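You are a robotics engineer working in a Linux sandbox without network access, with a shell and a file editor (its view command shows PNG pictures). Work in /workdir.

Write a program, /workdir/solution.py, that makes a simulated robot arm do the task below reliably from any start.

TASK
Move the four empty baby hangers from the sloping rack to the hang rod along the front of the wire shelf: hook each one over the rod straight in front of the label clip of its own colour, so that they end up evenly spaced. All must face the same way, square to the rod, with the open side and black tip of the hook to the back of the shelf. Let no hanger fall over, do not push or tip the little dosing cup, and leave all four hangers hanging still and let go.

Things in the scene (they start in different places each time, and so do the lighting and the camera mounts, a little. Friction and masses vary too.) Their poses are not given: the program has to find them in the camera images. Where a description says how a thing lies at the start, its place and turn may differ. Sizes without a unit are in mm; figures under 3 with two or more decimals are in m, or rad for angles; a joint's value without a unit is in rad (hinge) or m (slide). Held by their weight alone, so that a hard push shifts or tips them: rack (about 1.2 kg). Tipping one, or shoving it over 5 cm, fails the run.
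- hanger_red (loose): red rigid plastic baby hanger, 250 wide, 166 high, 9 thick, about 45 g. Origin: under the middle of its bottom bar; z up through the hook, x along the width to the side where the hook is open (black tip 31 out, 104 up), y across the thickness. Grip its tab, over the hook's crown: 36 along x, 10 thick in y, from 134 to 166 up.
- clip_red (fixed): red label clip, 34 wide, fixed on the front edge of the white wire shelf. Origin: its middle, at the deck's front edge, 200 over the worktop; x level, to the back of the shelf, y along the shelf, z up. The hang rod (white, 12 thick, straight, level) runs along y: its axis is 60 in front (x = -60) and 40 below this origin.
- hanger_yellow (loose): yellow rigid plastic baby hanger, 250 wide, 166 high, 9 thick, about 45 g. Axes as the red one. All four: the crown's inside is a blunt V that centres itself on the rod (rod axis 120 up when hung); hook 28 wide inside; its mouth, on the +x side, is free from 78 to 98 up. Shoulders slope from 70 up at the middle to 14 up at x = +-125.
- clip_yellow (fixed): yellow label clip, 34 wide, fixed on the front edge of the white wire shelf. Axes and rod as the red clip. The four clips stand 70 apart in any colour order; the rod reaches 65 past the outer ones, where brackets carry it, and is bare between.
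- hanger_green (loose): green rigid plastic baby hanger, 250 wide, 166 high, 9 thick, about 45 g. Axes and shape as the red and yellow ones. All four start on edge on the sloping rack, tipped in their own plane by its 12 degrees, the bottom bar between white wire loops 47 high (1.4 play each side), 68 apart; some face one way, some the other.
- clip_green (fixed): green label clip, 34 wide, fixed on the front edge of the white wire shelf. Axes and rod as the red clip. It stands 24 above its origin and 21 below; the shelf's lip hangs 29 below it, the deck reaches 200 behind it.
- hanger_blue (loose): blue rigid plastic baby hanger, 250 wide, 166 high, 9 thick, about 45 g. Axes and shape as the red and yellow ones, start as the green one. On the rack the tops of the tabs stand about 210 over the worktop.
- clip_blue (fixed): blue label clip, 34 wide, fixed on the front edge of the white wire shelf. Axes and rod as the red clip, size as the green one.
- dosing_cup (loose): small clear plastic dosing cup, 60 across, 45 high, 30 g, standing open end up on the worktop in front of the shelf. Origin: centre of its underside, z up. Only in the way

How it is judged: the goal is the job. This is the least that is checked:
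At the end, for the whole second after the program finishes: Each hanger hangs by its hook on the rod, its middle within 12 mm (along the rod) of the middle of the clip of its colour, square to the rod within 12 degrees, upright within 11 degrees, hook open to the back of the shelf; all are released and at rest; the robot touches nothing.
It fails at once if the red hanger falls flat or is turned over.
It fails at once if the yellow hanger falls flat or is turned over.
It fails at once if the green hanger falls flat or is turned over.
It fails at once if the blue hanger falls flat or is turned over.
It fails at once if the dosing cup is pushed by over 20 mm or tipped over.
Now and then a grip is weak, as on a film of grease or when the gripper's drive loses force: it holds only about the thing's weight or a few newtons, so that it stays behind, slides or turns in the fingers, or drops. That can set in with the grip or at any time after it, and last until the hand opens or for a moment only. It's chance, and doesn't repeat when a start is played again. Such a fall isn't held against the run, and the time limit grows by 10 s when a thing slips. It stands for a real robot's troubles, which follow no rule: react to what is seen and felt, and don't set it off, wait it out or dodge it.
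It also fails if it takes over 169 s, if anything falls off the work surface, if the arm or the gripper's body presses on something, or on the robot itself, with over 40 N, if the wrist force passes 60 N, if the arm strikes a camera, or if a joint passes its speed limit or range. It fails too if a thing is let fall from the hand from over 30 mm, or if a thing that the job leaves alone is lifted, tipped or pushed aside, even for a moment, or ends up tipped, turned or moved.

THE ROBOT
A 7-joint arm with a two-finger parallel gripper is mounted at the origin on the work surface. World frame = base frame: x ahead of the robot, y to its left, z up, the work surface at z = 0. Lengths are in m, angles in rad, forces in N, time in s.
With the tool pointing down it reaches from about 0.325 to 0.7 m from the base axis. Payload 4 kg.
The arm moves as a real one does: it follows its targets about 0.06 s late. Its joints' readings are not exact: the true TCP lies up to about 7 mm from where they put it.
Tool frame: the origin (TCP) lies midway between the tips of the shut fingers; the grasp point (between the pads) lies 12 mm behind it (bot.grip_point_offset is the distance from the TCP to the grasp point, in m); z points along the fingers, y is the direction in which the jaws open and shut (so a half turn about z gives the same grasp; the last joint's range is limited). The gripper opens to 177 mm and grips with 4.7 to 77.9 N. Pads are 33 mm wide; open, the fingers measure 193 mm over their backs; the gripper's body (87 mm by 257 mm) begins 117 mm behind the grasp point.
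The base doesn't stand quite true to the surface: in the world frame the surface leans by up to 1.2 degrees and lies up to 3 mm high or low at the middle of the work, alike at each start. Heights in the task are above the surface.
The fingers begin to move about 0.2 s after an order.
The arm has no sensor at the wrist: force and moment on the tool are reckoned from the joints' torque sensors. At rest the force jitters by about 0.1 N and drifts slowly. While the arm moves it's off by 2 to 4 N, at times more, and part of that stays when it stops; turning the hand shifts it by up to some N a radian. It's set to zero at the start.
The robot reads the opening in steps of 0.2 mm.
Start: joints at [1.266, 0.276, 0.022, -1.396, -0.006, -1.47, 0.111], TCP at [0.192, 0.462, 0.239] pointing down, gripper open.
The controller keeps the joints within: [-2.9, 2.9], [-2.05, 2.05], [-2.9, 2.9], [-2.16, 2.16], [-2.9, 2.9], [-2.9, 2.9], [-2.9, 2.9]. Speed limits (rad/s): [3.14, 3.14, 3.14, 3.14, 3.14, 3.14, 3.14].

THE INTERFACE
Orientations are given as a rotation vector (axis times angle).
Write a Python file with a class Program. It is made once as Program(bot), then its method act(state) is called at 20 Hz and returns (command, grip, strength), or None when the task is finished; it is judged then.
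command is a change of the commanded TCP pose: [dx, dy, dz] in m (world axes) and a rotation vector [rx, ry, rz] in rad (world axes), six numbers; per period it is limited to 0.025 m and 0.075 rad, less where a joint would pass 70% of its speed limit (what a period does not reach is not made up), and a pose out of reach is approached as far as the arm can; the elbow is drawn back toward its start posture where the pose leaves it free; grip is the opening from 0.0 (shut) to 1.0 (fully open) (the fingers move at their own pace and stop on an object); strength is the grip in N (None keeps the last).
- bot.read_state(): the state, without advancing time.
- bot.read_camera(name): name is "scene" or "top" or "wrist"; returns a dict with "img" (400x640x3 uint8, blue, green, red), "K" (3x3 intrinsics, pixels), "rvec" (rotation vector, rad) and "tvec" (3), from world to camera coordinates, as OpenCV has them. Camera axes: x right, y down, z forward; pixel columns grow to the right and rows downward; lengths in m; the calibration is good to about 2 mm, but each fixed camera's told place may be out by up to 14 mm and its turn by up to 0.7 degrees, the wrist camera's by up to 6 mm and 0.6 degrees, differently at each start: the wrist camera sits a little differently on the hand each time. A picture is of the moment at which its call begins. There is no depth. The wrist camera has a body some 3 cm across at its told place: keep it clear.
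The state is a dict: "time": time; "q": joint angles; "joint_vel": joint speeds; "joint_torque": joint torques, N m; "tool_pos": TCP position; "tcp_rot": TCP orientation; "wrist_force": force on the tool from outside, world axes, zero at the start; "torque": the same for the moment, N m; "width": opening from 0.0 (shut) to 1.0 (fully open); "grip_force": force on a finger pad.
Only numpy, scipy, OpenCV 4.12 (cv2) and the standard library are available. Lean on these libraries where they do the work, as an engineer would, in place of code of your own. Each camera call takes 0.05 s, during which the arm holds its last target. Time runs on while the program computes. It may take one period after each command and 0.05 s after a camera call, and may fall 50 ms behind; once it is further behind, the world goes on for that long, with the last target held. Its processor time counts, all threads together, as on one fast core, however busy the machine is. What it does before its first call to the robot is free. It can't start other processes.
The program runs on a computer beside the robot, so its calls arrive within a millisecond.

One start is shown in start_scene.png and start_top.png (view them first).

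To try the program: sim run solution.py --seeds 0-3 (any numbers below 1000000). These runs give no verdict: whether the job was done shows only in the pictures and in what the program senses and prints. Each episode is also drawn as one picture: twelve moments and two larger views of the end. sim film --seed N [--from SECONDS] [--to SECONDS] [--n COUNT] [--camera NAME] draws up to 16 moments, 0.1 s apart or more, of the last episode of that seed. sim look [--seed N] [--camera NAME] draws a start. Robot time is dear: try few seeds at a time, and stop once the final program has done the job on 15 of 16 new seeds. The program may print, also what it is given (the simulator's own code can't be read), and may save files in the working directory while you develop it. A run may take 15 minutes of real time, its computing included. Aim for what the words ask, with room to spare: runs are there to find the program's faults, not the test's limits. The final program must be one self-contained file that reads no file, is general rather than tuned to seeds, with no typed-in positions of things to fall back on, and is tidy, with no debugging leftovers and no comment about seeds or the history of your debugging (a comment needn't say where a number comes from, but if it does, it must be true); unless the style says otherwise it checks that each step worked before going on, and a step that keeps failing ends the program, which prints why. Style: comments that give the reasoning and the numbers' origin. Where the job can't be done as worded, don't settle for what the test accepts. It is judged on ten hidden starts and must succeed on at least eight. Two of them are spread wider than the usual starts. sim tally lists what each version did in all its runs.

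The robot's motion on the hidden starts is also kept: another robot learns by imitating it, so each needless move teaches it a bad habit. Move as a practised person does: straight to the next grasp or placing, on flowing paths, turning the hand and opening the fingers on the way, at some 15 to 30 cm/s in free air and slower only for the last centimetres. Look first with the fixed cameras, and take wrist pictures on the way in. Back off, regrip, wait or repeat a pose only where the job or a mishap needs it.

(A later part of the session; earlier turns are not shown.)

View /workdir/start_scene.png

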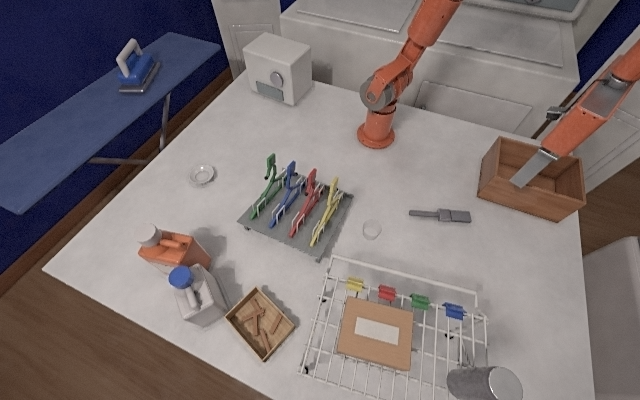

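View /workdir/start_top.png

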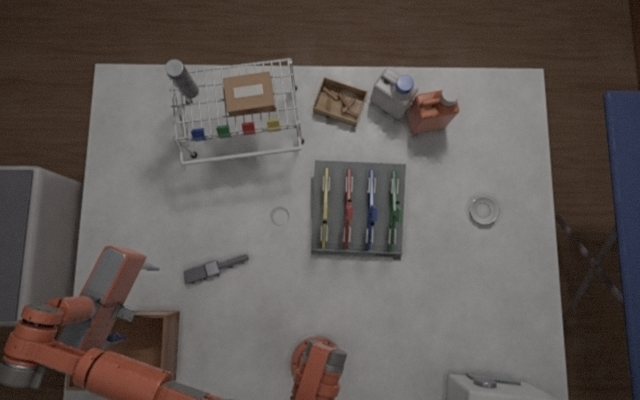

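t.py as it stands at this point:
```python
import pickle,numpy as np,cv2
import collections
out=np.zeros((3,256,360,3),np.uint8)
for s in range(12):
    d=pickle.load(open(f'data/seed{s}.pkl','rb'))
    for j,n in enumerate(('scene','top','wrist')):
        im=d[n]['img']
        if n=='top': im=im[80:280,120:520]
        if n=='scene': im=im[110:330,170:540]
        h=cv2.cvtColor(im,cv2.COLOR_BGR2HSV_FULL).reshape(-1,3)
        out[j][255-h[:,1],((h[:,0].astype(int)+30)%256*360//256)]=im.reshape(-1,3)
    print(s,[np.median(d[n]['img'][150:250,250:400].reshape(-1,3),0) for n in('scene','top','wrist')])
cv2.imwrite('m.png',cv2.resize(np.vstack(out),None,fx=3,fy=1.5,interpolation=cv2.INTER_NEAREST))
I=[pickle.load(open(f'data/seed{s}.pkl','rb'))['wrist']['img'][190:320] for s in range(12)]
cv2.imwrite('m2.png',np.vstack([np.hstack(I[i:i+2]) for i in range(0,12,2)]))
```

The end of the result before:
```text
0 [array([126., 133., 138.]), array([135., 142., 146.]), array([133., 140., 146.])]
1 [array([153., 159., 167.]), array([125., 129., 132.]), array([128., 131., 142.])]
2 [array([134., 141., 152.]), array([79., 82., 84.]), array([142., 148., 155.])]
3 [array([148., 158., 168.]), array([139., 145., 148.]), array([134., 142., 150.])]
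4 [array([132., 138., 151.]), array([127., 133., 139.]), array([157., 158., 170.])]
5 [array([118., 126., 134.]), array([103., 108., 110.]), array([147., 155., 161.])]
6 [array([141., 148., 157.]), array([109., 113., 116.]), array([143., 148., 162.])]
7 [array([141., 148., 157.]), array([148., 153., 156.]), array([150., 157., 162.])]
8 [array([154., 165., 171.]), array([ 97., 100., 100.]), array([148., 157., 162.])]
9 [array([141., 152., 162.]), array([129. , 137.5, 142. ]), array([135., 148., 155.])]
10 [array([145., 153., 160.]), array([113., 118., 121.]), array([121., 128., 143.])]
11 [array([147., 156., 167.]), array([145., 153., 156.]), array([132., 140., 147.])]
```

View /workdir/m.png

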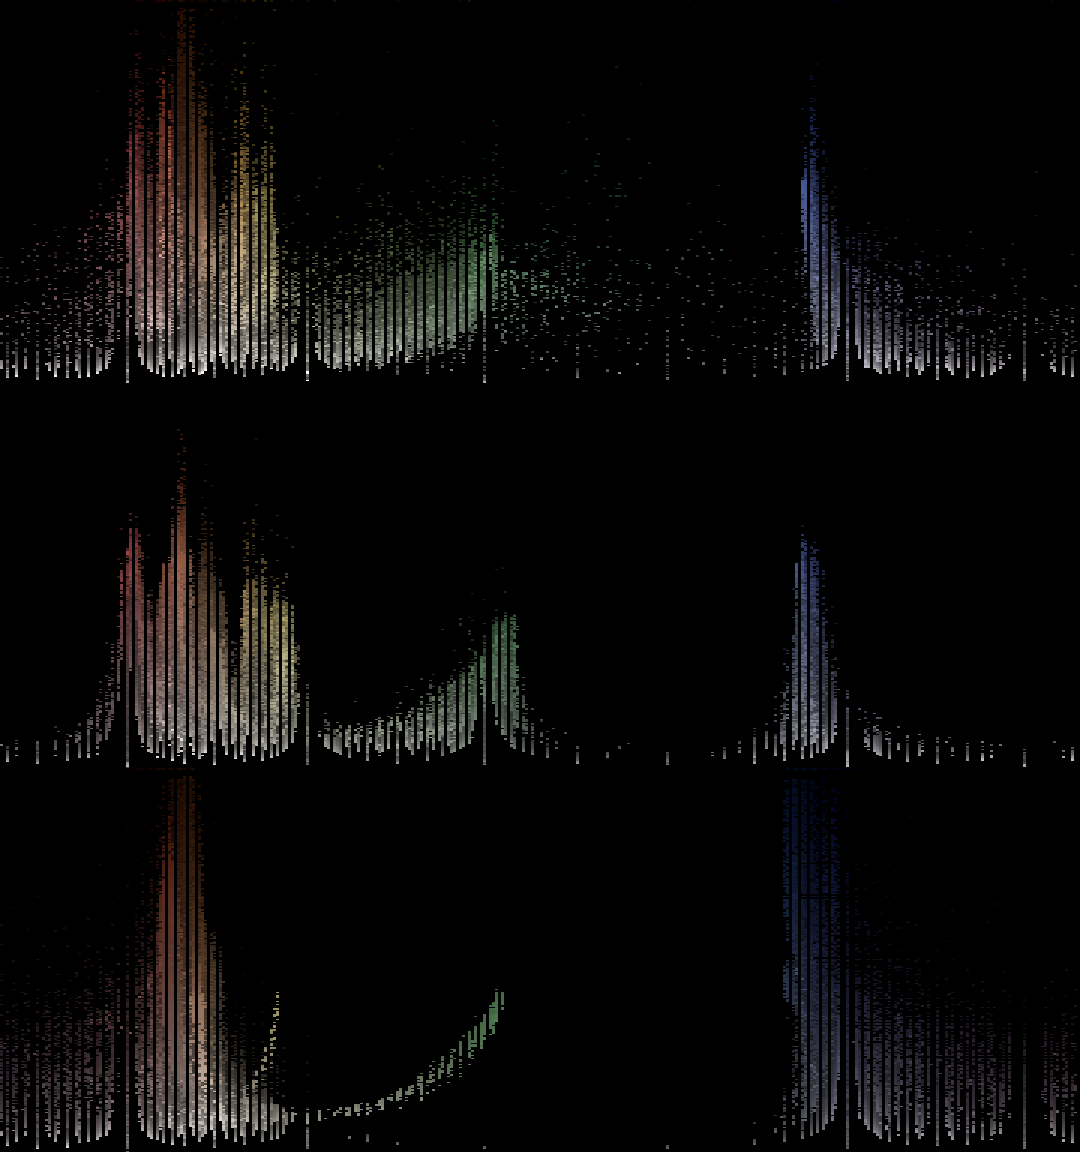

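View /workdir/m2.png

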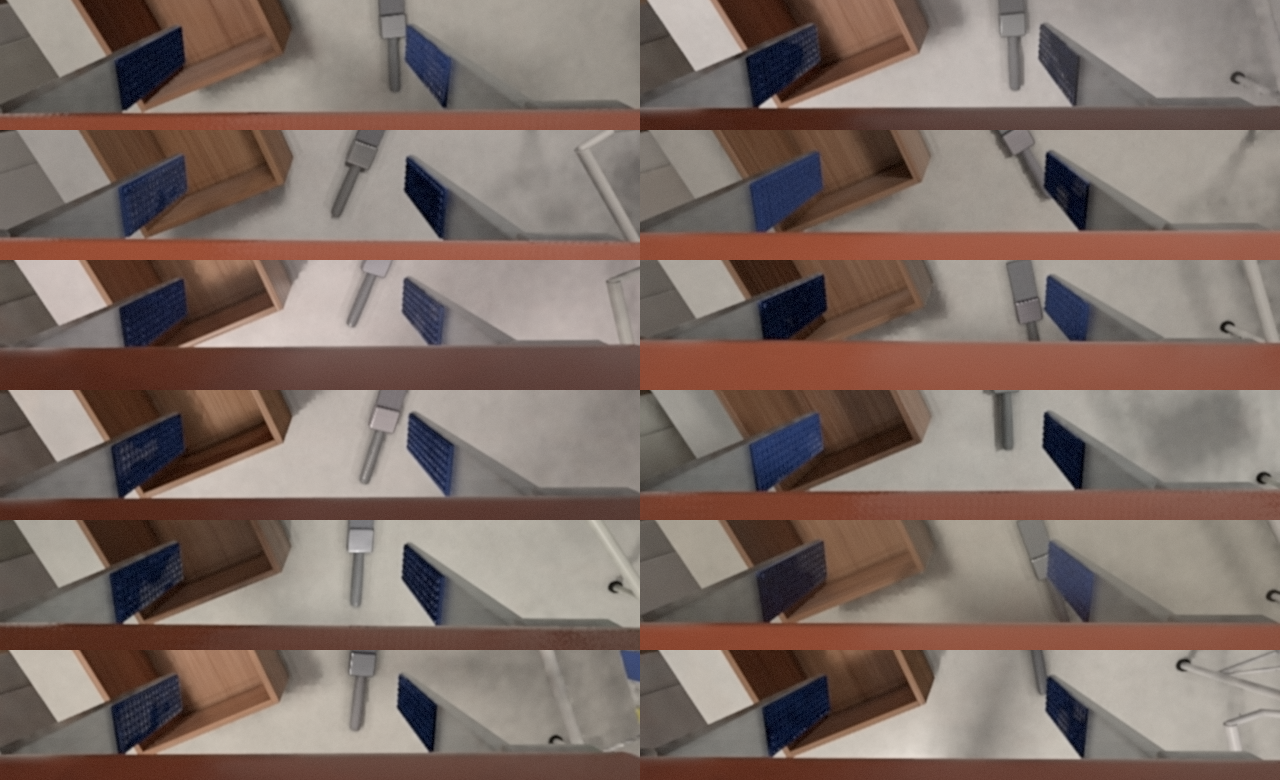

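```bash
cd /workdir; cat > t.py <<'E'
import pickle,numpy as np,cv2
from scipy.spatial.transform import Rotation as R
from scipy.optimize import least_squares
np.set_printoptions(precision=4,suppress=True)
l,p=pickle.load(open('data/p1.pkl','rb'))
def proj(c,X): return cv2.projectPoints(np.array(X,float),c['rvec'],c['tvec'],c['K'],None)[0][:,0]
c=p[3][1]
z=lambda x,y:(250+(x+.5)/6-.5,90+(y+.5)/6-.5)
# yellow faces the robot; near face is hanger y = -5 or +5
obs=[z(680,230),z(640,420),z(535,205),z(395,415),(279,24),(260,203)]
def pts(s): return np.array([[-18,s*5,166],[18,s*5,166],[-18,s*5,134],[31,0,104],[-125,0,7],[125,0,7]])*1e-3
def f(v):
    Rm=R.from_rotvec(v[:3]).as_matrix(); return (proj(c,pts(-1)@Rm.T+v[3:])-obs).ravel()
r0=(R.from_euler('z',170,degrees=True)*R.from_euler('y',12,degrees=True)).as_rotvec()
o=least_squares(f,np.r_[r0,.49,-.06,.04]);print(o.x,o.fun,R.from_rotvec(o.x[:3]).as_euler('ZYX',degrees=True))
Rm=R.from_rotvec(o.x[:3]).as_matrix()
S=6
xs,zs=np.meshgrid(np.arange(-135,135,1/S),np.arange(175,-10,-1/S))
X=np.stack([xs,xs*0-4.5,zs],-1).reshape(-1,3)*1e-3@Rm.T+o.x[3:]
Xc=X@R.from_rotvec(c['rvec']).as_matrix().T+c['tvec'];u=Xc@c['K'].T;u=(u[:,:2]/u[:,2:]).reshape(*xs.shape,2).astype('f4')
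im=cv2.remap(c['img'],u,None,cv2.INTER_CUBIC)
for x in range(-130,131,10): cv2.line(im,((x+135)*S,0),((x+135)*S,2000),(0,0,0) if x%50 else (0,0,255),1)
for y in range(0,171,10): cv2.line(im,(0,(175-y)*S),(2000,(175-y)*S),(0,0,0) if y%50 else (0,0,255),1)
cv2.imwrite('m.png',im)
E
python3 t.py
```

View /workdir/m.png

```text
[-0.3041 -0.0024  2.9371  0.5001 -0.0672  0.0273] [-0.3054  0.0034 -0.2657  0.5787  0.5053 -0.5807  0.36   -0.1403 -0.1547
  0.144  -0.1344 -0.0202] [169.0007  11.7053  -1.2242]
```

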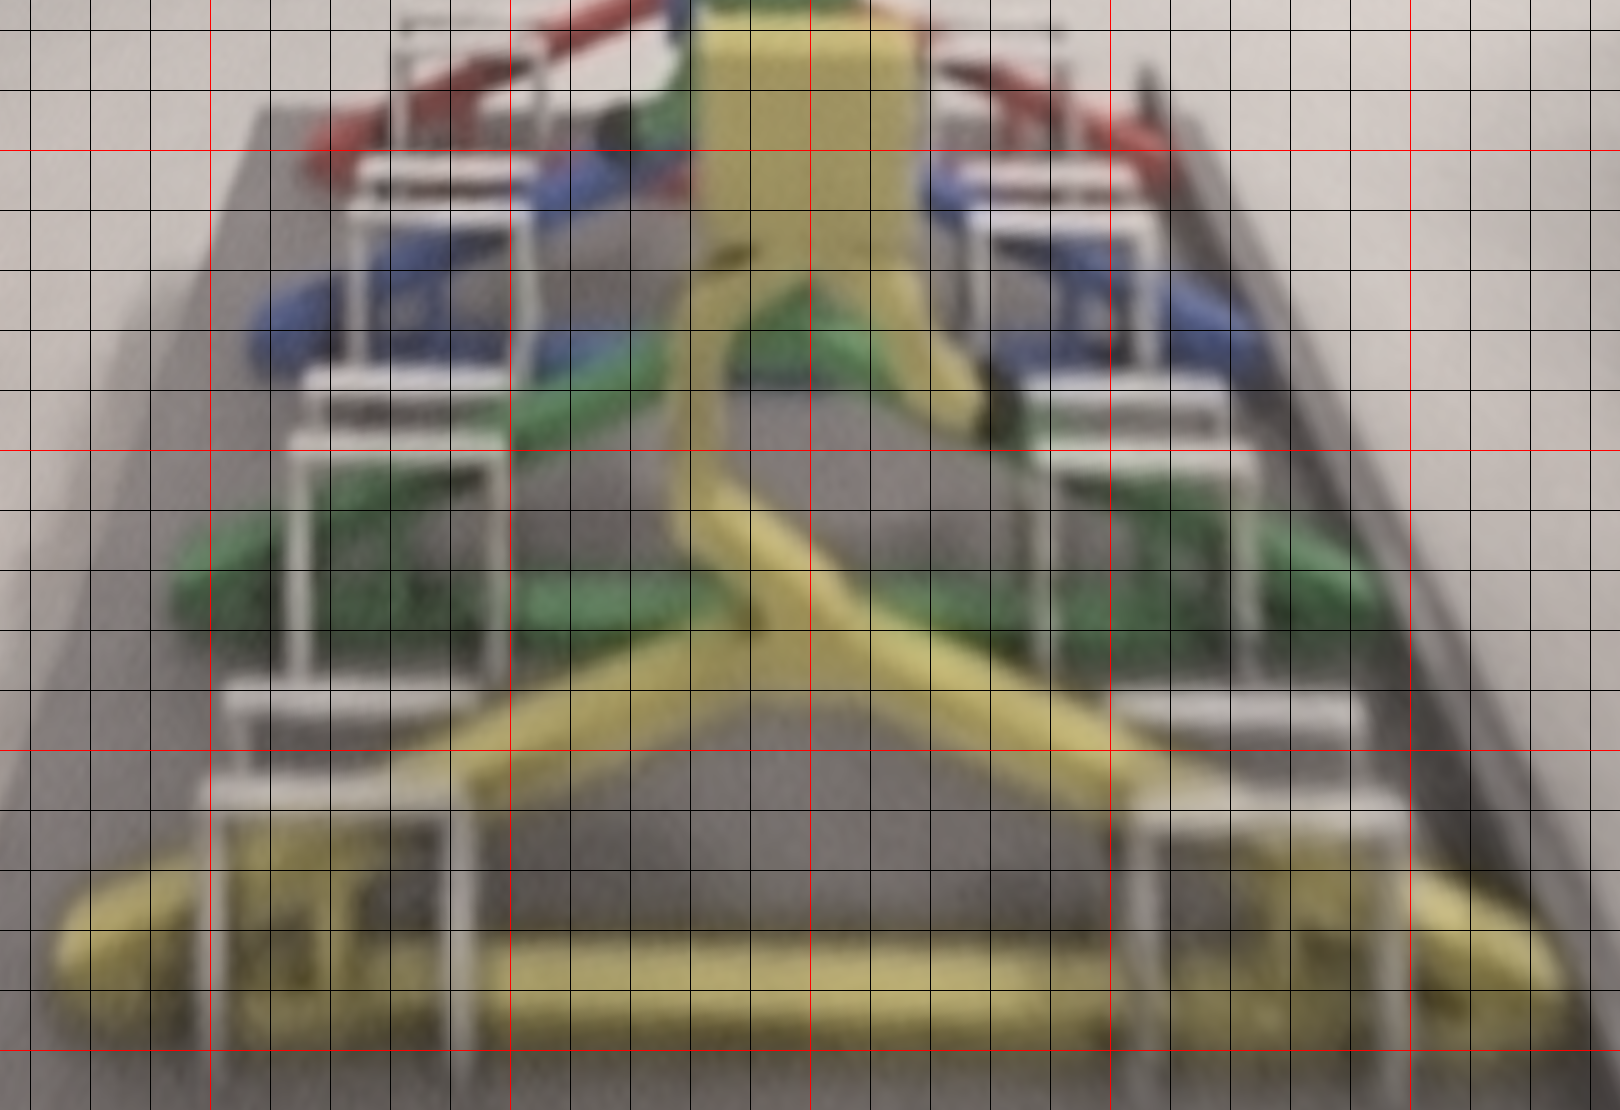

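```bash
cd /workdir; cat > kin.py <<'E'
import pickle,numpy as np
from scipy.spatial.transform import Rotation as R
from scipy.optimize import least_squares
np.set_printoptions(precision=4,suppress=True,linewidth=160)
def fk(q,d,sg=(1,1,1,-1,1,-1,1)):
    Rm=np.eye(3);p=np.zeros(3)
    for i in range(7):
        Rm=Rm@R.from_rotvec(np.eye(3)[2 if i%2==0 else 1]*q[i]*sg[i]).as_matrix()
        if i%2==0:p=p+Rm[:,2]*d[i//2]
    return p,Rm
if __name__=='__main__':
    l,p=pickle.load(open('data/p1.pkl','rb'))
    L=l[::6]
    o=least_squares(lambda d:np.concatenate([fk(s['q'],d)[0]-s['tool_pos'] for s in L]),[.3,.3,.3,.3]);print(o.x,abs(o.fun).max())
    print(fk(L[5]['q'],o.x)[1].T@R.from_rotvec(L[5]['tcp_rot']).as_matrix())
    for s in l[250:310:2]: print(round(s['time'],2),s['q'],s['tool_pos'],R.from_rotvec(s['tcp_rot']).as_euler('ZYX',degrees=True))
E
python3 kin.py
```

```text
[0.2625 0.5124 0.3718 0.4775] 0.11238317293619288
[[-1.  0.  0.]
 [-0. -1.  0.]
 [ 0.  0.  1.]]
12.85 [-0.0836  0.1752  0.079  -1.2683 -0.0083 -1.7006 -2.6233] [ 0.4541 -0.0603  0.3335] [149.9118  -0.2576 179.7796]
13.0 [-0.0823  0.1743  0.0769 -1.269  -0.0083 -1.7017 -2.6276] [ 0.4532 -0.0605  0.3337] [150.1146  -0.289  179.8263]
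13.1 [-0.0821  0.174   0.0767 -1.2694 -0.0083 -1.7021 -2.6475] [ 0.4529 -0.0605  0.3337] [151.2552  -0.3066 179.8372]
13.2 [-0.0822  0.1736  0.0769 -1.2698 -0.0083 -1.7024 -2.6825] [ 0.4526 -0.0605  0.3337] [153.2621  -0.3171 179.8346]
13.3 [-0.0841  0.1731  0.08   -1.2702 -0.0089 -1.7026 -2.7284] [ 0.4526 -0.0603  0.3337] [155.9579  -0.3146 179.8312]
13.4 [-0.0879  0.1724  0.0855 -1.271  -0.0101 -1.7029 -2.7819] [ 0.4526 -0.0601  0.3337] [159.1072  -0.3145 179.8351]
13.5 [-0.0982  0.1706  0.0988 -1.2731 -0.0125 -1.7031 -2.8378] [ 0.4526 -0.06    0.3337] [162.4562  -0.3153 179.8367]
13.6 [-0.1513  0.1613  0.1647 -1.2842 -0.0221 -1.7031 -2.8831] [ 0.4526 -0.0598  0.3336] [165.6786  -0.3325 179.8274]
13.7 [-0.3178  0.1353  0.363  -1.3177 -0.0424 -1.7031 -2.8964] [ 0.4523 -0.0593  0.3335] [168.0571  -0.4113 179.7554]
13.8 [-0.5095  0.1104  0.5809 -1.3529 -0.0544 -1.7031 -2.8982] [ 0.4517 -0.0599  0.3335] [169.5968  -0.4849 179.7334]
13.9 [-0.662   0.0934  0.7456 -1.3784 -0.058  -1.7029 -2.8987] [ 0.4505 -0.0626  0.3335] [170.3402  -0.5592 179.8004]
14.0 [-0.7003  0.0901  0.7828 -1.3838 -0.0593 -1.7027 -2.8987] [ 0.4501 -0.0652  0.3335] [170.2851  -0.5661 179.867 ]
14.1 [-0.6995  0.0898  0.7873 -1.3839 -0.0593 -1.7011 -2.8988] [ 0.4512 -0.063   0.3336] [170.5809  -0.4586 179.8326]
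14.25 [-0.701   0.0894  0.7957 -1.3846 -0.0593 -1.7002 -2.8987] [ 0.4521 -0.0603  0.3336] [170.9789  -0.4088 179.808 ]
14.35 [-0.7797  0.0816  0.8855 -1.3964 -0.0592 -1.6991 -2.8988] [ 0.4524 -0.0595  0.3337] [171.6365  -0.3828 179.8397]
14.45 [-0.9615  0.0655  1.0861 -1.4196 -0.0553 -1.6967 -2.8988] [ 0.4527 -0.0597  0.3339] [172.7984  -0.3446 179.9058]
14.55 [-1.1616  0.0506  1.3056 -1.4388 -0.0461 -1.6941 -2.8991] [ 0.453  -0.0598  0.3342] [174.0265  -0.3058 179.8945]
14.65 [-1.3576  0.0414  1.5256 -1.4517 -0.039  -1.6925 -2.8992] [ 0.4535 -0.0598  0.3344] [175.4754  -0.2846 179.9203]
14.75 [-1.5216  0.0486  1.7294 -1.4603 -0.0448 -1.6926 -2.8991] [ 0.4541 -0.0585  0.334 ] [177.7207  -0.2603 179.8607]
14.85 [-1.579   0.0799  1.8361 -1.466  -0.0745 -1.6989 -2.8991] [ 0.4546 -0.0584  0.334 ] [-179.6493   -0.1927  179.8551]
14.95 [-1.584   0.1172  1.8875 -1.4707 -0.1087 -1.7094 -2.8991] [ 0.4546 -0.0586  0.334 ] [-177.2327   -0.1965  179.8305]
15.05 [-1.5777  0.1497  1.9184 -1.4743 -0.1383 -1.7199 -2.8991] [ 0.4544 -0.0595  0.334 ] [-175.3296   -0.2084  179.82  ]
15.15 [-1.5703  0.1732  1.9378 -1.4768 -0.1586 -1.7286 -2.8991] [ 0.4541 -0.0597  0.334 ] [-173.9621   -0.2483  179.772 ]
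15.25 [-1.5672  0.1831  1.9453 -1.4778 -0.1666 -1.7326 -2.8991] [ 0.4539 -0.06    0.3339] [-173.4207   -0.2723  179.7244]
15.35 [-1.5666  0.1842  1.9462 -1.4779 -0.1673 -1.7333 -2.899 ] [ 0.4537 -0.0598  0.3339] [-173.3464   -0.2885  179.7144]
15.45 [-1.5659  0.1845  1.9467 -1.4779 -0.1674 -1.7334 -2.8988] [ 0.4538 -0.0594  0.3339] [-173.2925   -0.2904  179.7004]
15.6 [-1.5659  0.1851  1.9467 -1.4779 -0.1673 -1.7338 -2.8986] [ 0.4536 -0.0595  0.3339] [-173.3015   -0.3114  179.6731]
15.7 [-1.5659  0.1853  1.9467 -1.4779 -0.1674 -1.7339 -2.8985] [ 0.4536 -0.0595  0.3339] [-173.3044   -0.3144  179.6626]
15.8 [-1.5659  0.1855  1.9467 -1.4779 -0.1673 -1.7339 -2.8985] [ 0.4536 -0.0595  0.3339] [-173.3067   -0.3158  179.6542]
15.9 [-1.5659  0.1856  1.9469 -1.4779 -0.1674 -1.734  -2.8985] [ 0.4536 -0.0595  0.3339] [-173.2973   -0.3135  179.6507]
```

```bash
cd /workdir; cat > kin.py <<'E'
import pickle,numpy as np
from scipy.spatial.transform import Rotation as R
from scipy.optimize import least_squares
np.set_printoptions(precision=4,suppress=True,linewidth=160)
def frames(q,sg=(1,1,1,-1,1,-1,1)):
    Rm=np.eye(3);F=[]
    for i in range(7):
        Rm=Rm@R.from_rotvec(np.eye(3)[2 if i%2==0 else 1]*q[i]*sg[i]).as_matrix();F.append(Rm)
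    return F
if __name__=='__main__':
    l,p=pickle.load(open('data/p1.pkl','rb'))
    A=np.vstack([np.hstack(frames(s['q'])) for s in l]);b=np.concatenate([s['tool_pos'] for s in l])
    keep=[0,2,6,7,8,12,13,14,18,19,20,3,9,15]
    x=np.linalg.lstsq(A[:,keep],b,rcond=1e-6)[0];print(dict(zip(keep,x.round(4))),abs(A[:,keep]@x-b).max())
E
python3 kin.py
```

```text
{0: np.float64(-0.0042), 2: np.float64(0.2516), 6: np.float64(-0.0251), 7: np.float64(0.0294), 8: np.float64(0.3984), 12: np.float64(0.1042), 13: np.float64(-0.0926), 14: np.float64(0.375), 18: np.float64(0.024), 19: np.float64(0.0098), 20: np.float64(0.3515), 3: np.float64(0.0119), 9: np.float64(-0.0948), 15: np.float64(-0.0371)} 0.04342108858396648
```

```bash
cd /workdir; cat > t.py <<'E'
from kin import *
import itertools
l,p=pickle.load(open('data/p1.pkl','rb'));l=l[::4]
res=[]
for sg in itertools.product((1,-1),repeat=7):
    e=max(R.from_matrix(frames(s['q'],sg)[6].T@R.from_rotvec(s['tcp_rot']).as_matrix()@np.diag([-1,-1,1])).magnitude() for s in l[::5]);res.append((e,sg))
print(sorted(res)[:3]);sg=sorted(res)[0][1]
A=np.vstack([np.hstack(frames(s['q'],sg)) for s in l]);b=np.concatenate([s['tool_pos'] for s in l])
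for keep in ([0,2,6,7,8,12,13,14,18,19,20,3,9,15],[2,8,14,20]):
  x=np.linalg.lstsq(A[:,keep],b,rcond=1e-6)[0];print(keep,x,abs(A[:,keep]@x-b).max())
E
python3 t.py
```

```text
[(8.272884631860866e-16, (1, 1, 1, -1, 1, -1, 1)), (0.9125548414035701, (1, 1, 1, -1, -1, -1, 1)), (1.0361017000413513, (1, 1, 1, 1, -1, 1, 1))]
[0, 2, 6, 7, 8, 12, 13, 14, 18, 19, 20, 3, 9, 15] [-0.0042  0.2506 -0.0251  0.0293  0.3988  0.1038 -0.0925  0.375   0.0242  0.0098  0.3524  0.0118 -0.0958 -0.0373] 0.0432713933719478
[2, 8, 14, 20] [0.2626 0.5121 0.3717 0.4772] 0.11248346493125438
```

```bash
cd /workdir; cat > t.py <<'E'
from kin import *
l,p=pickle.load(open('data/p1.pkl','rb'));l=l[::2]
A=np.vstack([np.hstack(frames(s['q'])) for s in l]);b=np.concatenate([s['tool_pos'] for s in l])
for keep in ([0,1,2,6,7,8,12,13,14,18,19,20,3,9,15],):
  x=np.linalg.lstsq(A[:,keep],b,rcond=1e-6)[0];print(keep,x,abs(A[:,keep]@x-b).max())
E
python3 t.py
```

```text
[0, 1, 2, 6, 7, 8, 12, 13, 14, 18, 19, 20, 3, 9, 15] [ 0.      0.0656  0.2339  0.     -0.0658  0.4486 -0.     -0.0527  0.3753  0.      0.      0.3888 -0.      0.     -0.    ] 6.106226635438361e-16
```

```bash
cd /workdir; cat > vis.py <<'E'
import cv2
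import numpy as np
from scipy.spatial.transform import Rotation

cv2.setNumThreads(0)
MM = 1e-3
DEG = np.pi / 180
COLOURS = ("red", "yellow", "green", "blue")


# ---------------------------------------------------------------- geometry

def pose(p=(0, 0, 0), yaw=0.0, pitch=0.0, roll=0.0):
    """4x4 pose from a place and z-y-x angles."""
    T = np.eye(4)
    T[:3, :3] = Rotation.from_euler("ZYX", [yaw, pitch, roll]).as_matrix()
    T[:3, 3] = p
    return T


def rigid(rotvec, p):
    T = np.eye(4)
    T[:3, :3] = cv2.Rodrigues(np.array(rotvec, float))[0]
    T[:3, 3] = p
    return T


def twist(T):
    """Shift and rotation vector of a small motion T."""
    return np.r_[T[:3, 3], cv2.Rodrigues(T[:3, :3].copy())[0].ravel()]


def apply(T, points):
    return points @ T[:3, :3].T + T[:3, 3]


def angles(T):
    return Rotation.from_matrix(T[:3, :3]).as_euler("ZYX")


def wrap(a):
    return (a + np.pi) % (2 * np.pi) - np.pi


inv = np.linalg.inv


class Prism:
    """An outline in x-z (mm, material on its left) drawn out from y0 to y1.

    Hangers, clips and pads all have this form.  Its edges are kept as sample
    points, each with the normals of the two faces that meet there.
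    """

    def __init__(self, outline, y0, y1, step, holes=()):
        self.caps, self.sides, rows = ([], []), [], []
        for ring in (outline, *holes):
            ring = np.array(ring, float)
            ends = [np.insert(ring, 1, y, axis=1) for y in (y0, y1)]
            run = np.roll(ends[0], -1, 0) - ends[0]
            length = np.linalg.norm(run, axis=1)
            run /= length[:, None]
            out = np.c_[run[:, 2], 0 * length, -run[:, 0]]
            for i in range(len(ring)):
                j = (i + 1) % len(ring)
                self.sides.append([ends[0][i], ends[0][j], ends[1][j], ends[1][i]])
                for end, sign in zip(ends, (-1, 1)):
                    for s in self.spread(length[i], step):
                        rows.append([end[i] + s * run[i], run[i], out[i], (0, sign, 0)])
                if out[i - 1] @ run[i] < 0:        # convex corner
                    for s in self.spread(y1 - y0, min(step, (y1 - y0) / 3)):
                        rows.append([ends[0][i] + (0, s, 0), (0, 1, 0), out[i - 1], out[i]])
            for cap, end in zip(self.caps, ends):
                cap.append(end * MM)
        self.sides = np.array(self.sides) * MM
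        self.edges = np.array(rows, float)
        self.edges[:, 0] *= MM

    @staticmethod
    def spread(length, step):
        n = max(1, int(round(length / step)))
        return (np.arange(n) + 0.5) * length / n


class Model:
    """Prisms, each with the name of the colour by which it is seen."""

    def __init__(self, parts):
        self.prisms = [prism for prism, _ in parts]
        self.edges = np.concatenate([prism.edges for prism in self.prisms])
        self.colour = np.concatenate([[name] * len(prism.edges) for prism, name in parts])

    def contour(self, view, T):
        """Samples on the model's silhouette: indices, pixels, outward normals."""
        to_cam = view.T @ T
        point, along, n1, n2 = self.edges.transpose(1, 0, 2)
        sight = inv(to_cam)[:3, 3] - point
        index = np.flatnonzero(((sight * n1).sum(1) > 0) != ((sight * n2).sum(1) > 0))
        px = view.project(T, point[index])
        tangent = view.project(T, point[index] + MM * along[index]) - px
        normal = tangent[:, ::-1] * (1, -1)
        normal /= np.linalg.norm(normal, axis=1, keepdims=True) + 1e-9
        away = view.project(T, point[index] + MM * (n1 + n2)[index]) - px
        normal *= np.sign((normal * away).sum(1))[:, None]
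        # An edge counts only if the 3 px beyond it are free of the model itself.
        body = np.zeros(view.img.shape[:2], np.uint8)
        for prism in self.prisms:
            for cap in prism.caps:
                cv2.fillPoly(body, [fixed(view.project(T, ring)) for ring in cap], 1, shift=3)
            for quad in fixed(view.project(T, prism.sides)):
                cv2.fillConvexPoly(body, quad, 1, shift=3)
        keep = sample(view.usable, px) > 0
        for reach in (2.0, 3.5):
            keep &= sample(body, px + reach * normal) == 0
        return index[keep], px[keep], normal[keep]


def fixed(px):
    """Pixels as the eighths that OpenCV's drawing takes with shift=3."""
    return np.round(np.clip(px, -4000, 4000) * 8).astype(np.int32)


def sample(image, px, how=cv2.INTER_NEAREST):
    """Image values at pixels of shape (..., 2); zero outside the image."""
    if px.size == 0:
        return np.zeros(px.shape[:-1] + image.shape[2:], image.dtype)
    grid = px.astype(np.float32).reshape(len(px), -1, 2)
    return cv2.remap(image, grid, None, how).reshape(px.shape[:-1] + image.shape[2:])


# ------------------------------------------------------------------ vision

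def colourfulness(bgr, name):
    """How much of a colour a pixel holds, in grey levels; about 0 on grey."""
    b, g, r = bgr[..., 0], bgr[..., 1], bgr[..., 2]
    if name == "red":
        value = r - np.maximum(g, b) - 2.5 * np.maximum(g - b, 0)
    elif name == "yellow":
        value = np.minimum(r, g) - b - 1.2 * np.abs(r - g)
    elif name == "green":
        value = g - np.maximum(r, b)
    elif name == "blue":
        value = b - np.maximum(r, g)
    else:
        return 0.5 * b - 1.5 * r + 255
    return np.maximum(value, 0)


class View:
    """A white-balanced picture with its camera; T maps a frame to the camera."""

    def __init__(self, picture):
        raw = picture["img"]
        few = raw[::8, ::8].reshape(-1, 3).astype(np.float32)
        grey = few[(np.ptp(few, axis=1) < 0.2 * few.max(1)) & (few.max(1) > 50)]
        white = grey.mean(0) if len(grey) > 50 else np.ones(3)
        self.img = cv2.transform(raw.astype(np.float32), np.diag(white.mean() / white))
        self.K = np.array(picture["K"], float)
        self.T = rigid(picture["rvec"], picture["tvec"])
        self.usable = np.zeros(raw.shape[:2], np.uint8)
        self.usable[4:-4, 4:-4] = 1

    def project(self, T, points):
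        c = apply(self.K @ (self.T @ T)[:3], points)
        return c[..., :2] / np.maximum(c[..., 2:], 1e-3)

    def on_level(self, px, z):
        """Where the sight lines through pixels meet the height z."""
        cam = inv(self.T)
        ray = np.c_[px, np.ones(len(px))] @ inv(self.K).T @ cam[:3, :3].T
        return cam[:3, 3] + ray * ((z - cam[2, 3]) / ray[:, 2:])

    def strength(self, px, names):
        bgr = sample(self.img, px, cv2.INTER_LINEAR)
        value = np.zeros(px.shape[:-1], np.float32)
        for name in set(names):
            value[names == name] = colourfulness(bgr[names == name], name)
        return value

    def edge_offsets(self, px, normal, names, reach):
        """Distance along each normal to where its colour ends, and if it does."""
        s = np.arange(-reach - 1.5, reach + 2, 0.5)
        value = self.strength(px[:, None] + s[:, None] * normal[:, None], names)
        fall = value[:, :-4] - value[:, 4:]
        s = s[2:-2]
        best = 1 + np.argmax((fall * np.exp(-0.5 * (s / reach) ** 2))[:, 1:-1], axis=1)
        rows = np.arange(len(px))
        near = np.clip(best[:, None] + np.arange(-2, 3), 0, len(s) - 1)
        peak = fall[rows, best]
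        weight = np.maximum(fall[rows[:, None], near] - 0.4 * peak[:, None], 1e-6)
        offset = (weight * s[near]).sum(1) / weight.sum(1)
        # A true end of the colour, not a step of shading within it.
        found = (peak > 9) & ((peak > 0.45 * value[rows, best]) | (names == "pad"))
        return offset, found


def spread(shift_mm, turn_deg):
    """Covariance of a pose, in its own axes, from standard deviations."""
    return np.diag(np.r_[np.ones(3) * shift_mm * MM, np.ones(3) * turn_deg * DEG] ** 2)


def fit(view, model, prior, cov, start=None, reaches=(6, 3, 2, 2)):
    """Pull a model's silhouette onto the edges in a picture (Gauss-Newton).

    Returns the pose, its covariance, the share of the silhouette that was
    found within 1.2 px, and how many samples were in view.
    """
    T = prior if start is None else start
    info, posterior, share, index = inv(cov), cov, 0.0, ()
    for reach in reaches:
        index, px, normal = model.contour(view, T)
        if len(index) < 12:
            return prior, cov, 0.0, len(index)
        offset, found = view.edge_offsets(px, normal, model.colour[index], reach)
        point = model.edges[index, 0]
        P = view.K @ (view.T @ T)[:3]
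        depth = apply(P, point)[:, 2:]
        grad = (normal @ P[:2, :3] - (normal * px).sum(1)[:, None] * P[2, :3]) / depth
        J = np.c_[grad, np.cross(point, grad)]
        drift, step = twist(inv(prior) @ T), np.zeros(6)
        for scale in (reach, reach / 2, reach / 3):
            # Neighbouring samples err alike, so each counts as +-1 px only.
            weight = found / (1 + ((offset - J @ step) / scale) ** 2) ** 2
            posterior = inv(info + J.T @ (weight[:, None] * J))
            step = posterior @ (J.T @ (weight * offset) - info @ drift)
        T = T @ rigid(step[3:], step[:3])
        share = np.mean(found & (np.abs(offset - J @ step) < 1.2))
    return T, posterior, share, len(index)
E
cat > shapes.py <<'E'
from vis import *
HO=[(-120,0),(120,0),(125,5),(125,11),(121,16),(4,68),(-14,87),(-14,118),(0,127),(14,118),(14,110),(25,100),(28,108),(23,114),(23,122),(18,128),(18,134),(-18,134),(-18,128),(-23,122),(-23,85),(-7,67),(-121,16),(-125,11),(-125,5)]
HH=[(-76,9),(-76,26),(-10,57),(10,57),(76,26),(76,9)]
def hanger(c,HO=HO,HH=HH): return Model([(Prism(HO,-4.5,4.5,6,[HH]),c),(Prism([(-18,134),(18,134),(18,166),(-18,166)],-5,5,3),c)])
CO=[(-6,-21),(-3,-21),(-3,2),(22,2),(22,5),(-1,5),(11,22),(9,24),(-6,5)]
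def clips(order,CO=CO,w=17): return Model([(Prism(CO,70*i-105-w,70*i-105+w,4),c) for i,c in enumerate(order)])
PO=[(-16.5,-62),(16.5,-62),(14,0),(-14,0)]
def pads(w,PO=PO,t=3): return Model([(Prism(PO,w/2,w/2+t,4),'pad'),(Prism(PO,-w/2-t,-w/2,4),'pad')])
def draw(view,model,T,f=5,im=None,pad=12,box=None):
    idx,px,n=model.contour(view,T);off,ok=view.edge_offsets(px,n,model.colour[idx],2)
    x0,y0=np.maximum(px.min(0).astype(int)-pad,0);x1,y1=px.max(0).astype(int)+pad
    im=cv2.resize(np.clip(view.img[y0:y1,x0:x1]*1.3,0,255).astype('u1'),None,fx=f,fy=f,interpolation=cv2.INTER_CUBIC)
    for a,b,o,k in zip(px,n,off,ok):
        u=(a-(x0,y0)+.5)*f-.5;cv2.circle(im,tuple(np.round(u).astype(int)),1,(255,255,255) if k else (255,0,255),-1)
        if k: cv2.line(im,tuple(np.round(u).astype(int)),tuple(np.round(u+b*o*f).astype(int)),(0,0,0),1)
    return im
def sheet(ims,W=1700,name='m.png'):
    rows=[];cur=[];w=0
    for i in ims:
        i=i[:,:W]
        if w+i.shape[1]>W: rows.append(cur);cur=[];w=0
        cur.append(i);w+=i.shape[1]
    rows.append(cur);out=[]
    for r in rows:
        h=max(i.shape[0] for i in r);a=np.zeros((h,W,3),'u1');x=0
        for i in r:a[:i.shape[0],x:x+i.shape[1]]=i;x+=i.shape[1]
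        out.append(a)
    cv2.imwrite(name,np.vstack(out))
E
cat > t.py <<'E'
from shapes import *
import pickle,time
from scipy.optimize import least_squares
np.set_printoptions(precision=2,suppress=True,linewidth=160)
l,p=pickle.load(open('data/p1.pkl','rb'))
D=[(d['st'],d['wrist']) for d in (pickle.load(open(f'data/seed{s}.pkl','rb')) for s in range(12))]
def tv(st,c):
    v=View(c);v.T=v.T@rigid(st['tcp_rot'],st['tool_pos']);return v
ims=[]
for st,c in D+[p[i] for i in (0,1,2,3,4,8)]:
    v=tv(st,c);m=pads(st['width']*177);t=time.process_time()
    T,cov,sh,n=fit(v,m,np.eye(4),spread(4,.5),reaches=(10,6,3,2,2));print(twist(T)*[1e3,1e3,1e3,57,57,57],round(sh,2),n,round(time.process_time()-t,3))
    ims.append(draw(v,m,T,4,pad=6))
sheet(ims[:3]+ims[12:])
E
python3 t.py
```

View /workdir/m.png

```text
[-4.18  2.92 -0.87  0.35  0.36 -0.32] 0.61 106 0.007
[-2.81 -1.87  1.28 -0.05  0.21  0.42] 0.51 106 0.005
[-3.72  1.64 -3.18 -0.35 -0.14  0.15] 0.65 106 0.003
[ 0.31  0.44 -7.08  0.18  0.06 -0.01] 0.73 106 0.003
[ 1.41  0.85 -0.72  0.35  0.48 -0.17] 0.64 106 0.003
[ 4.44  1.89 -2.73 -0.1   0.36 -0.05] 0.65 106 0.003
[-0.24  1.41 -5.31  0.35 -0.19 -0.47] 0.61 106 0.003
[-0.45 -0.28 -5.6   0.37  0.02 -0.07] 0.6 106 0.003
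[-1.36 -0.41 -5.67  0.58  0.33  0.37] 0.65 106 0.003
[ 0.34  3.27 -5.96  0.2   0.28  0.  ] 0.62 106 0.004
[-2.78 -3.17 -2.62  0.27 -0.07  0.12] 0.62 106 0.003
[-4.09  2.84 -1.63 -0.24  0.04  0.02] 0.6 106 0.003
[-1.74 -3.64 -5.29  0.32 -0.51 -0.19] 0.68 106 0.003
[-2.87 -4.36 -2.36  0.21  0.13  0.58] 0.84 107 0.003
[-3.16 -4.68  0.87  0.56  0.08  0.86] 0.83 106 0.003
[ 0.57 -2.64 -3.71  0.44 -0.14 -0.31] 0.53 106 0.003
[-3.37 -4.5  -3.54  0.35  0.24  0.93] 0.87 106 0.003
[-3.39 -4.48  3.57  0.07  0.02  0.78] 0.76 106 0.003
```

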